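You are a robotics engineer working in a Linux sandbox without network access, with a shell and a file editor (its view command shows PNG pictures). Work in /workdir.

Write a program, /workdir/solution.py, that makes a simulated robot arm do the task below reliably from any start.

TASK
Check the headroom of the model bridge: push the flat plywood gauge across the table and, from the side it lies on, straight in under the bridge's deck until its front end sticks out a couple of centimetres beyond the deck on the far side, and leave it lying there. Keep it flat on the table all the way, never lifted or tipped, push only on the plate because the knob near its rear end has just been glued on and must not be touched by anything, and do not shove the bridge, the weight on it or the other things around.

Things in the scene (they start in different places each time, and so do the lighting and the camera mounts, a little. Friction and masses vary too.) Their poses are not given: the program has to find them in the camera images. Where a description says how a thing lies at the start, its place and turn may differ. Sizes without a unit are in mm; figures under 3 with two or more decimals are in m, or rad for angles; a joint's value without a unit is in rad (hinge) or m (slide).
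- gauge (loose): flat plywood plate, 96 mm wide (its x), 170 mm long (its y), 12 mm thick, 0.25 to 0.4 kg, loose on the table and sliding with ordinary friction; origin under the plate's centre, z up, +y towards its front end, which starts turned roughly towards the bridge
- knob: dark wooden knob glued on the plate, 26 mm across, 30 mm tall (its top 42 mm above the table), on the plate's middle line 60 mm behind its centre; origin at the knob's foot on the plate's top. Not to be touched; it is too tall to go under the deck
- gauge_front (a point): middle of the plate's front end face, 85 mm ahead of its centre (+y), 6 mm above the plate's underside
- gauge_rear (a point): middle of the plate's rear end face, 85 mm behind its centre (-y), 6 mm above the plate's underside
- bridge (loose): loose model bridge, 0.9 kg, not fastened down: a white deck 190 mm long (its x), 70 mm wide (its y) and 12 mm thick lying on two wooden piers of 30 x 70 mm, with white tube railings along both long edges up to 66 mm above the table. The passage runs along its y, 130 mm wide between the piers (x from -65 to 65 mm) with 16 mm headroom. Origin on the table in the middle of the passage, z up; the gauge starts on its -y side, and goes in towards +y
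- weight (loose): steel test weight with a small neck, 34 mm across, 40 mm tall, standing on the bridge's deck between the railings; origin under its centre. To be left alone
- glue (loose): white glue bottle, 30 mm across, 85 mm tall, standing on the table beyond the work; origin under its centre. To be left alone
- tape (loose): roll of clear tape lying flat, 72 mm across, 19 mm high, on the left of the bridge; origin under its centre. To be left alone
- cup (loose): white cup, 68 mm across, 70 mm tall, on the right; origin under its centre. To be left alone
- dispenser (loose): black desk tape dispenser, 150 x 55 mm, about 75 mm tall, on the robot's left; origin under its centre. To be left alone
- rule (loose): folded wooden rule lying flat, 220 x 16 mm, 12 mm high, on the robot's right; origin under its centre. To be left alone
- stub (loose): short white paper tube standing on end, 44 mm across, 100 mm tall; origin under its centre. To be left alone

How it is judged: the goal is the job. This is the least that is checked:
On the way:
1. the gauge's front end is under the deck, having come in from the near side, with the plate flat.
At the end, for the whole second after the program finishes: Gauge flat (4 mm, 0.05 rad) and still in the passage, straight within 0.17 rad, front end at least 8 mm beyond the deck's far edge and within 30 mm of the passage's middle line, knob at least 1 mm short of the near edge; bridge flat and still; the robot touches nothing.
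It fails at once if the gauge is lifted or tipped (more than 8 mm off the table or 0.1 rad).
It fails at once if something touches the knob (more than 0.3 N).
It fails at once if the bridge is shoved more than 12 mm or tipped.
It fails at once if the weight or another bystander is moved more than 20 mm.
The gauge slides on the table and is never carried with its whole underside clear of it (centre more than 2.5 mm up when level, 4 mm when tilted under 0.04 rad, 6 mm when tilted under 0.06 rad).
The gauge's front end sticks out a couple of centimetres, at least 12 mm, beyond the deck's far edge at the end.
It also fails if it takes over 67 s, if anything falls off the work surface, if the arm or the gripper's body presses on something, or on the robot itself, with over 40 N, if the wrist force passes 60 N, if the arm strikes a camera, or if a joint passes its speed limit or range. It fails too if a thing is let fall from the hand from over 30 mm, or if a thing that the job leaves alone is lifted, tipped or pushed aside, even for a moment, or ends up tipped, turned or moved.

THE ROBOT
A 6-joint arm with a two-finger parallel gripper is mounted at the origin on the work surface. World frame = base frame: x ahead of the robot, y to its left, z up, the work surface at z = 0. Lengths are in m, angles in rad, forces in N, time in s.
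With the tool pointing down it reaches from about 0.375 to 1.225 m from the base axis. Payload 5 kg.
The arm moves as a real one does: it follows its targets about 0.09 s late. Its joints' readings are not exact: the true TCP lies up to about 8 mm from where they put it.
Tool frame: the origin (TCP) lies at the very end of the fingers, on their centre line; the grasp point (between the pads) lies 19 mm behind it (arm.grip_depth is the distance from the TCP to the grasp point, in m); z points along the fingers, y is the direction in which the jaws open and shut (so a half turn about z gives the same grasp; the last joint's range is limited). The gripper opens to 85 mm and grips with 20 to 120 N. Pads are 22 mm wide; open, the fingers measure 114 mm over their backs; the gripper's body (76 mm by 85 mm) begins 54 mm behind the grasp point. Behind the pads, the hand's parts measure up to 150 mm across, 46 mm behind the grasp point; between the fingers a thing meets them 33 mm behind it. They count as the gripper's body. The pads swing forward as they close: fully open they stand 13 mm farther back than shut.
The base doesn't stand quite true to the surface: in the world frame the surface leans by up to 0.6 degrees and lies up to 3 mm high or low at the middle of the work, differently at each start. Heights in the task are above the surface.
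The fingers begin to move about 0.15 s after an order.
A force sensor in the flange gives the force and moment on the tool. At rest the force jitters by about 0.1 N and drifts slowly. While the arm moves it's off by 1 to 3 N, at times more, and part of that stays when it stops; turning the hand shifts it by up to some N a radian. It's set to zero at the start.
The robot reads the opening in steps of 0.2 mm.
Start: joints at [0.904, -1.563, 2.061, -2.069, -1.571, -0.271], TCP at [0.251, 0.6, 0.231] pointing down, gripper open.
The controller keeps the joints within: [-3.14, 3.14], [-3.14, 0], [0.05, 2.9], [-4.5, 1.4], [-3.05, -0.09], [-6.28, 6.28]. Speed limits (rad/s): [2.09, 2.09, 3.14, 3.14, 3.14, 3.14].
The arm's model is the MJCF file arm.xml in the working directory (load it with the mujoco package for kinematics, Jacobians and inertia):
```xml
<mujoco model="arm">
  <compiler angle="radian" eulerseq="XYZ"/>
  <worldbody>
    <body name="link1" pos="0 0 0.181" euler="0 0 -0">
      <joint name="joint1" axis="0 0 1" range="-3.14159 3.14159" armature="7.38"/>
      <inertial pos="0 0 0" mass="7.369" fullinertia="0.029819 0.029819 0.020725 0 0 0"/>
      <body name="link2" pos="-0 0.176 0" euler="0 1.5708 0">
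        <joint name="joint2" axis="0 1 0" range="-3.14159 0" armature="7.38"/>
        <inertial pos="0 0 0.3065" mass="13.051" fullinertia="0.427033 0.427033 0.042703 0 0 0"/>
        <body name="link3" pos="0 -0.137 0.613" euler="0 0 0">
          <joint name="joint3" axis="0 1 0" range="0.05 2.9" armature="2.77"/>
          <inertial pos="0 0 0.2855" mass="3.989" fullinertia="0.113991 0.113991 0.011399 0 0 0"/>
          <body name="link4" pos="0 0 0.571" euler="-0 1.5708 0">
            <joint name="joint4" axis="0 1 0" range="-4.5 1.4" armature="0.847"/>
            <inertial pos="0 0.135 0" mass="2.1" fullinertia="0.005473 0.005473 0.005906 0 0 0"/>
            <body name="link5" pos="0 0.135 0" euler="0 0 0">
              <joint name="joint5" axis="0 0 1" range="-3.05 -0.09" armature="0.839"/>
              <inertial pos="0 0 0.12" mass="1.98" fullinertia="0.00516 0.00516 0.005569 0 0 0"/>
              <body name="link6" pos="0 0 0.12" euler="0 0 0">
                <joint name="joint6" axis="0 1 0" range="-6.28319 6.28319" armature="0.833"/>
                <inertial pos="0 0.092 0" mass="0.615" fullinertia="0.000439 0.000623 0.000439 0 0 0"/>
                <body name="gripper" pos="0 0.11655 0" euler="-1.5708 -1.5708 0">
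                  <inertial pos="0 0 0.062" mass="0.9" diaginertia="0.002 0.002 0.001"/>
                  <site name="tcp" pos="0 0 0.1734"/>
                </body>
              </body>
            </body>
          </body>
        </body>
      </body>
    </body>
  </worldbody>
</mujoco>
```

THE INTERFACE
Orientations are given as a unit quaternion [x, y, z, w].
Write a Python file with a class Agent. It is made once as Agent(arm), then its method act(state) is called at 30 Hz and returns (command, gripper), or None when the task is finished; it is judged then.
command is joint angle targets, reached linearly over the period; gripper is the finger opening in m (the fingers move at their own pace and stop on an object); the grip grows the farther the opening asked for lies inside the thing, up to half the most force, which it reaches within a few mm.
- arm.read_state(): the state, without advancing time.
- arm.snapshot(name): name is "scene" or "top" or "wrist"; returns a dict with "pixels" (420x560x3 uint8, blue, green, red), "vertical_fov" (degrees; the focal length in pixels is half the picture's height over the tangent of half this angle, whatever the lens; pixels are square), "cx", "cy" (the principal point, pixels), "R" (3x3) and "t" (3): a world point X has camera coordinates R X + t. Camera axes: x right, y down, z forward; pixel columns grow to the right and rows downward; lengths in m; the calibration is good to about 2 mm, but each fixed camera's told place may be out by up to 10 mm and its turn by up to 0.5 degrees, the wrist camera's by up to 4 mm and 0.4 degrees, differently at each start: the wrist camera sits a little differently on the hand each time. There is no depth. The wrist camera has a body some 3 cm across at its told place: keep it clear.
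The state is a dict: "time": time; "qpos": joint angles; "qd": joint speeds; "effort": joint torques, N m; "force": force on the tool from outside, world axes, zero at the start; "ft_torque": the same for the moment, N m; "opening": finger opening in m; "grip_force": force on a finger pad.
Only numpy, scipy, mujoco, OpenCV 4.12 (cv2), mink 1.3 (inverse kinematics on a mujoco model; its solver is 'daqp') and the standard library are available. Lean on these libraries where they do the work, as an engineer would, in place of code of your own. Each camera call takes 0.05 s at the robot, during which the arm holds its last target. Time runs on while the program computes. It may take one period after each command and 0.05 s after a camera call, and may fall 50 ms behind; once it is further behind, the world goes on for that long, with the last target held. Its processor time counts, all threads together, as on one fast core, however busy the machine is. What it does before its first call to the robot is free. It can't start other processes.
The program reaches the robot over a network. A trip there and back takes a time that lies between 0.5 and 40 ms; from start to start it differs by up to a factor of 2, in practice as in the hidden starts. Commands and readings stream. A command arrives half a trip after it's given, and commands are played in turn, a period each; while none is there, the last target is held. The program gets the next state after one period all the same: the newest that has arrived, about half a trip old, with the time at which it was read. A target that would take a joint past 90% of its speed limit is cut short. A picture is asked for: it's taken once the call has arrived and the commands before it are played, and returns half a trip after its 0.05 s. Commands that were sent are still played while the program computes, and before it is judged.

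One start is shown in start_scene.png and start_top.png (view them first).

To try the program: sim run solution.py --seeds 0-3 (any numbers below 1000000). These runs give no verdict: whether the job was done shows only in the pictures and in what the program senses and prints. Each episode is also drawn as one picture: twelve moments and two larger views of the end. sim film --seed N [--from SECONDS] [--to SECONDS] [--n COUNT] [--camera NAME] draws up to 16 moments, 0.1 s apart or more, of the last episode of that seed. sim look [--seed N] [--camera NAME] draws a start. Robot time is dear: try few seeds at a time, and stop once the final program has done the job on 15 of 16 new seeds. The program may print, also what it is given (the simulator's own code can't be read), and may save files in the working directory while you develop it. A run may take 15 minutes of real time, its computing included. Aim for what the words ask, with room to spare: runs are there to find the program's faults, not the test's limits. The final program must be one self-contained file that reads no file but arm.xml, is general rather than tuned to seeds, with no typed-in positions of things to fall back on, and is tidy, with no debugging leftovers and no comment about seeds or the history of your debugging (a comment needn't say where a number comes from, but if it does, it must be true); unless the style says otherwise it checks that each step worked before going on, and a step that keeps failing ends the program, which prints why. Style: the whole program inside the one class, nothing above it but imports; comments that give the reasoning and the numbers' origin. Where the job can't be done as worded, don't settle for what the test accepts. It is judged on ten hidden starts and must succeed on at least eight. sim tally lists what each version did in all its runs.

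View /workdir/start_scene.png

View /workdir/start_top.png

```bash
cd /workdir; ls -la; cat arm.xml; sim --help; nproc
```

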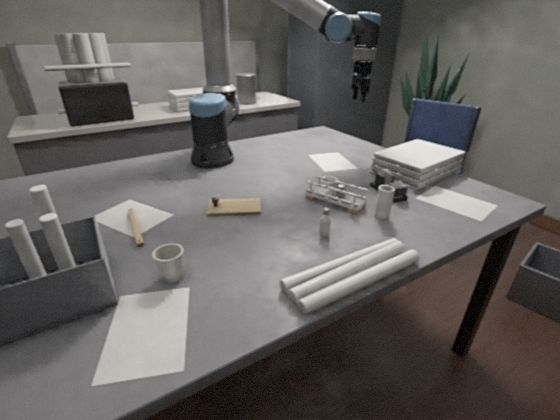

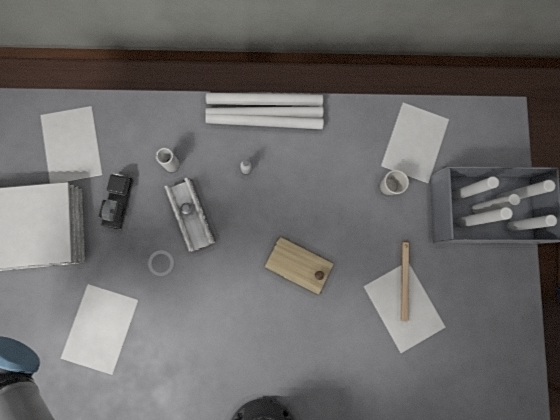

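```text
total 624
drwxr-xr-x  3 agent agent   4096 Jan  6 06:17 .
drwxr-xr-x 23 root  root    4096 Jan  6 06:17 ..
-rw-r--r--  1 agent agent   1916 Jan  1  1970 arm.xml
drwxr-xr-x  2 agent agent   4096 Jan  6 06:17 pics
-rw-r--r--  1 agent agent 321744 Jan  1  1970 start_scene.png
-rw-r--r--  1 agent agent 296645 Jan  1  1970 start_top.png
<mujoco model="arm">
  <compiler angle="radian" eulerseq="XYZ"/>
  <worldbody>
    <body name="link1" pos="0 0 0.181" euler="0 0 -0">
      <joint name="joint1" axis="0 0 1" range="-3.14159 3.14159" armature="7.38"/>
      <inertial pos="0 0 0" mass="7.369" fullinertia="0.029819 0.029819 0.020725 0 0 0"/>
      <body name="link2" pos="-0 0.176 0" euler="0 1.5708 0">
        <joint name="joint2" axis="0 1 0" range="-3.14159 0" armature="7.38"/>
        <inertial pos="0 0 0.3065" mass="13.051" fullinertia="0.427033 0.427033 0.042703 0 0 0"/>
        <body name="link3" pos="0 -0.137 0.613" euler="0 0 0">
          <joint name="joint3" axis="0 1 0" range="0.05 2.9" armature="2.77"/>
          <inertial pos="0 0 0.2855" mass="3.989" fullinertia="0.113991 0.113991 0.011399 0 0 0"/>
          <body name="link4" pos="0 0 0.571" euler="-0 1.5708 0">
            <joint name="joint4" axis="0 1 0" range="-4.5 1.4" armature="0.847"/>
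            <inertial pos="0 0.135 0" mass="2.1" fullinertia="0.005473 0.005473 0.005906 0 0 0"/>
            <body name="link5" pos="0 0.135 0" euler="0 0 0">
              <joint name="joint5" axis="0 0 1" range="-3.05 -0.09" armature="0.839"/>
              <inertial pos="0 0 0.12" mass="1.98" fullinertia="0.00516 0.00516 0.005569 0 0 0"/>
              <body name="link6" pos="0 0 0.12" euler="0 0 0">
                <joint name="joint6" axis="0 1 0" range="-6.28319 6.28319" armature="0.833"/>
                <inertial pos="0 0.092 0" mass="0.615" fullinertia="0.000439 0.000623 0.000439 0 0 0"/>
                <body name="gripper" pos="0 0.11655 0" euler="-1.5708 -1.5708 0">
                  <inertial pos="0 0 0.062" mass="0.9" diaginertia="0.002 0.002 0.001"/>
                  <site name="tcp" pos="0 0 0.1734"/>
                </body>
              </body>
            </body>
          </body>
        </body>
      </body>
    </body>
  </worldbody>
</mujoco>usage: sim [-h] {run,look,film,tally} ...

positional arguments:
  {run,look,film,tally}

options:
  -h, --help            show this help message and exit
4
```

```bash
cd /workdir; for c in run look film tally; do sim $c --help; done; for s in 1 2 3 4 5 6; do sim look --seed $s --camera top; done; sim look --seed 1 --camera wrist; ls pics
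```

```text
usage: sim run [-h] [--seeds SEEDS] [--film] program

positional arguments:
  program

options:
  -h, --help     show this help message and exit
  --seeds SEEDS
  --film
usage: sim look [-h] [--seed SEED] [--camera CAMERA]

options:
  -h, --help       show this help message and exit
  --seed SEED
  --camera CAMERA
usage: sim film [-h] [--seed SEED] [--from START] [--to STOP] [--n N]
                [--camera CAMERA]

options:
  -h, --help       show this help message and exit
  --seed SEED
  --from START
  --to STOP
  --n N
  --camera CAMERA
usage: sim tally [-h] [program]

positional arguments:
  program

options:
  -h, --help  show this help message and exit
picture: /workdir/pics/look_1.png
picture: /workdir/pics/look_2.png
picture: /workdir/pics/look_3.png
picture: /workdir/pics/look_4.png
picture: /workdir/pics/look_5.png
picture: /workdir/pics/look_6.png
picture: /workdir/pics/look_7.png
look_1.png
look_2.png
look_3.png
look_4.png
look_5.png
look_6.png
look_7.png
```

```bash
cd /workdir; python -c "
import cv2,numpy as np
I=[cv2.imread(f'pics/look_{i}.png') for i in range(1,8)]
print([i.shape for i in I])
cv2.imwrite('m.png',np.vstack([np.hstack(I[0:3]),np.hstack(I[3:6])]))"
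```

View /workdir/m.png

View /workdir/pics/look_7.png

```text
[(420, 560, 3), (420, 560, 3), (420, 560, 3), (420, 560, 3), (420, 560, 3), (420, 560, 3), (420, 560, 3)]
```

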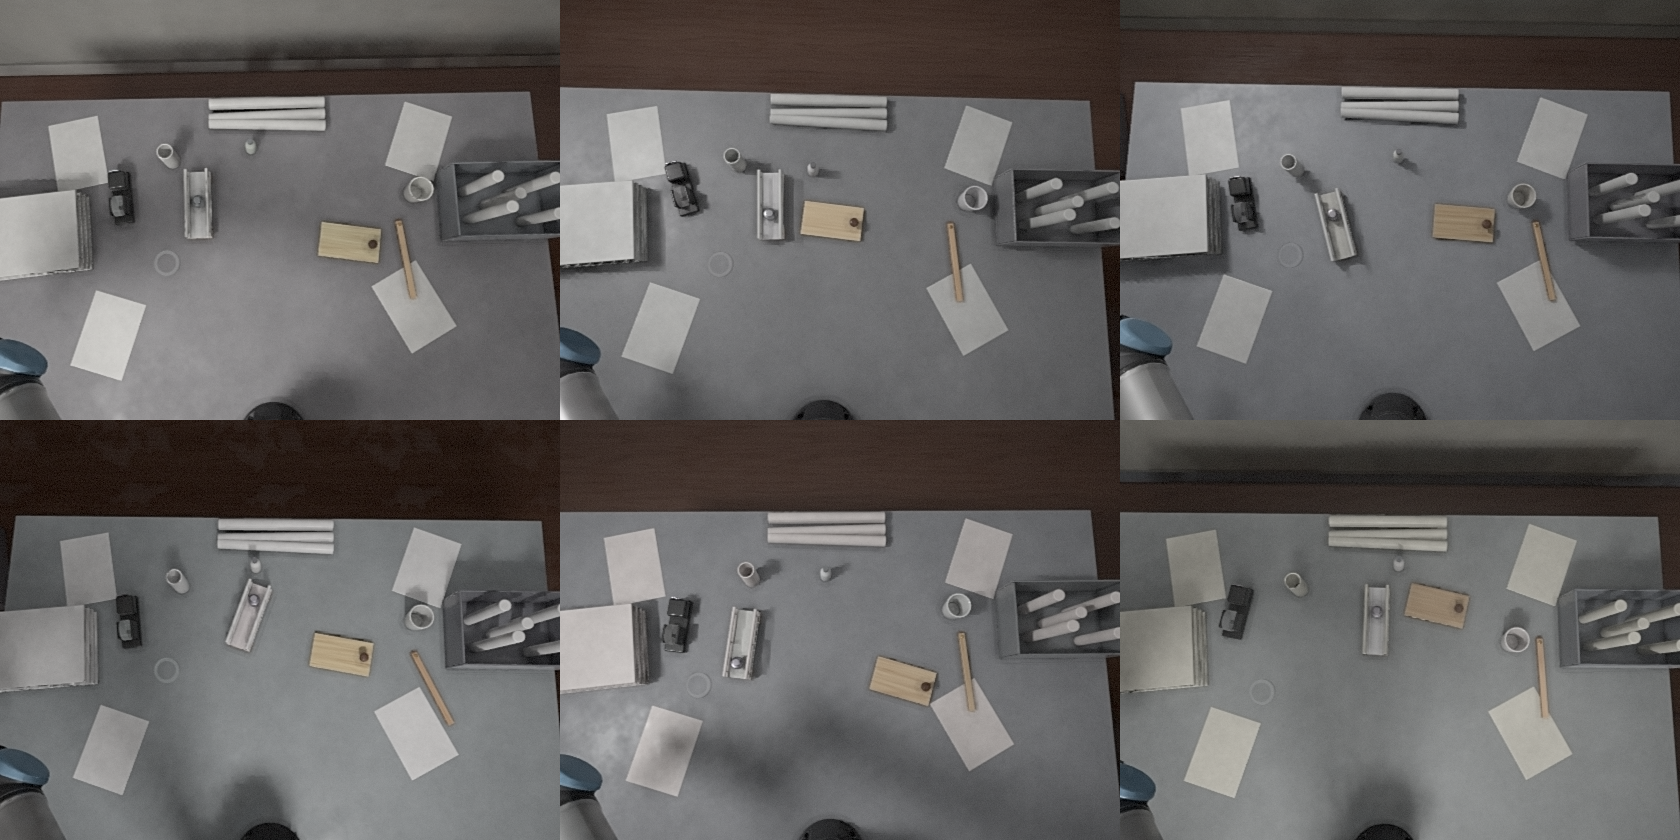

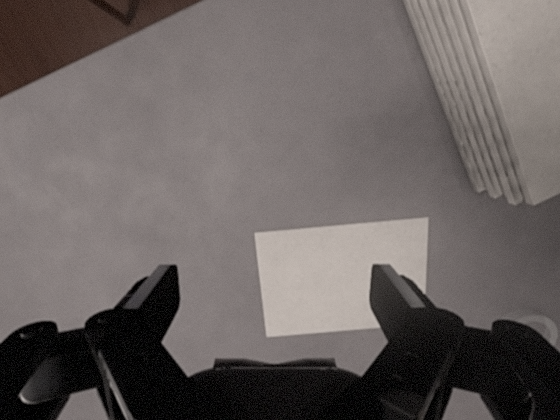

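```bash
cd /workdir; mkdir -p dev; for s in $(seq 7 30); do sim look --seed $s --camera top; done >/dev/null; python -c "
import cv2,numpy as np
I=[cv2.imread(f'pics/look_{i}.png')[70:350,100:500] for i in range(8,32)]
cv2.imwrite('m.png',np.vstack([np.hstack(I[4*k:4*k+4]) for k in range(6)]))"
cat > dev/p0.py <<'E'
import numpy as np, mujoco, pickle
class Agent:
    def __init__(s,arm): s.arm=arm
    def act(s,st):
        m=mujoco.MjModel.from_xml_path('arm.xml');d=mujoco.MjData(m);d.qpos[:]=st['qpos'];mujoco.mj_forward(m,d)
        R=d.site_xmat[0].reshape(3,3);p=d.site_xpos[0]
        np.set_printoptions(precision=4,suppress=True)
        print(st,R,p)
        for n in ('scene','top','wrist'):
            c=s.arm.snapshot(n);print(n,{k:v for k,v in c.items() if k!='pixels'},'pos',-np.array(c['R']).T@c['t'])
        print('in tool',R.T@(-np.array(c['R']).T@c['t']-p),R.T@np.array(c['R']).T)
E
sim run dev/p0.py --seeds 2
```

View /workdir/m.png

```text
seed 2: ran (1.47 s)
  peaks (forces smoothed over 0.04 s; joint_speed as a share of its limit): {'wrist_N': 0.06, 'joint_speed': 0.0}
  printed:
    {'time': 0.0, 'qpos': array([ 0.904 , -1.5633,  2.0612, -2.0688, -1.5708, -0.271 ]), 'qd': array([-0.0007, -0.0008,  0.0012,  0.0009,  0.0012, -0.0017]), 'effort': array([  0.0931, -42.9469, -41.1171,  -4.0871,  -0.0066,  -0.0072]), 'force': array([0., 0., 0.]), 'ft_torque': array([-0.0002,  0.0018,  0.0013]), 'grip_force': 0.0, 'opening': 0.085511} [[ 0.3855  0.9227  0.0001]
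     [ 0.9227 -0.3855  0.    ]
     [ 0.0001  0.     -1.    ]] [0.2506 0.5998 0.2313]
    scene {'vertical_fov': 65.5465072649121, 'cx': 275.02738417050335, 'cy': 207.51878683226747, 'R': array([[ 0.5497,  0.8353, -0.0116],
           [ 0.4101, -0.282 , -0.8673],
           [-0.7277,  0.472 , -0.4976]]), 't': array([-0.3233, -0.2186,  1.4519])} pos [ 1.3239 -0.4769  0.529 ]
    top {'vertical_fov': 53.05927966031354, 'cx': 271.19854557493665, 'cy': 211.4330023724718, 'R': array([[ 0.0138, -0.9997,  0.0191],
           [-0.9886, -0.0165, -0.1496],
           [ 0.1499, -0.0168, -0.9886]]), 't': array([-0.0204,  0.6127,  1.1287])} pos [0.4368 0.0086 1.2078]
    wrist {'vertical_fov': 66.93012231767197, 'cx': 274.4404996354618, 'cy': 210.90497349843878, 'R': array([[ 0.9224, -0.3862,  0.0006],
           [-0.3727, -0.8897,  0.2635],
           [-0.1012, -0.2433, -0.9647]]), 't': array([0.0034, 0.5926, 0.5506])} pos [0.2735 0.6625 0.375 ]
    in tool [ 0.0667 -0.0031 -0.1436] [[-0.0007 -0.9646 -0.2636]
     [ 1.     -0.0009  0.0004]
     [-0.0006 -0.2636  0.9646]]
1 run
```

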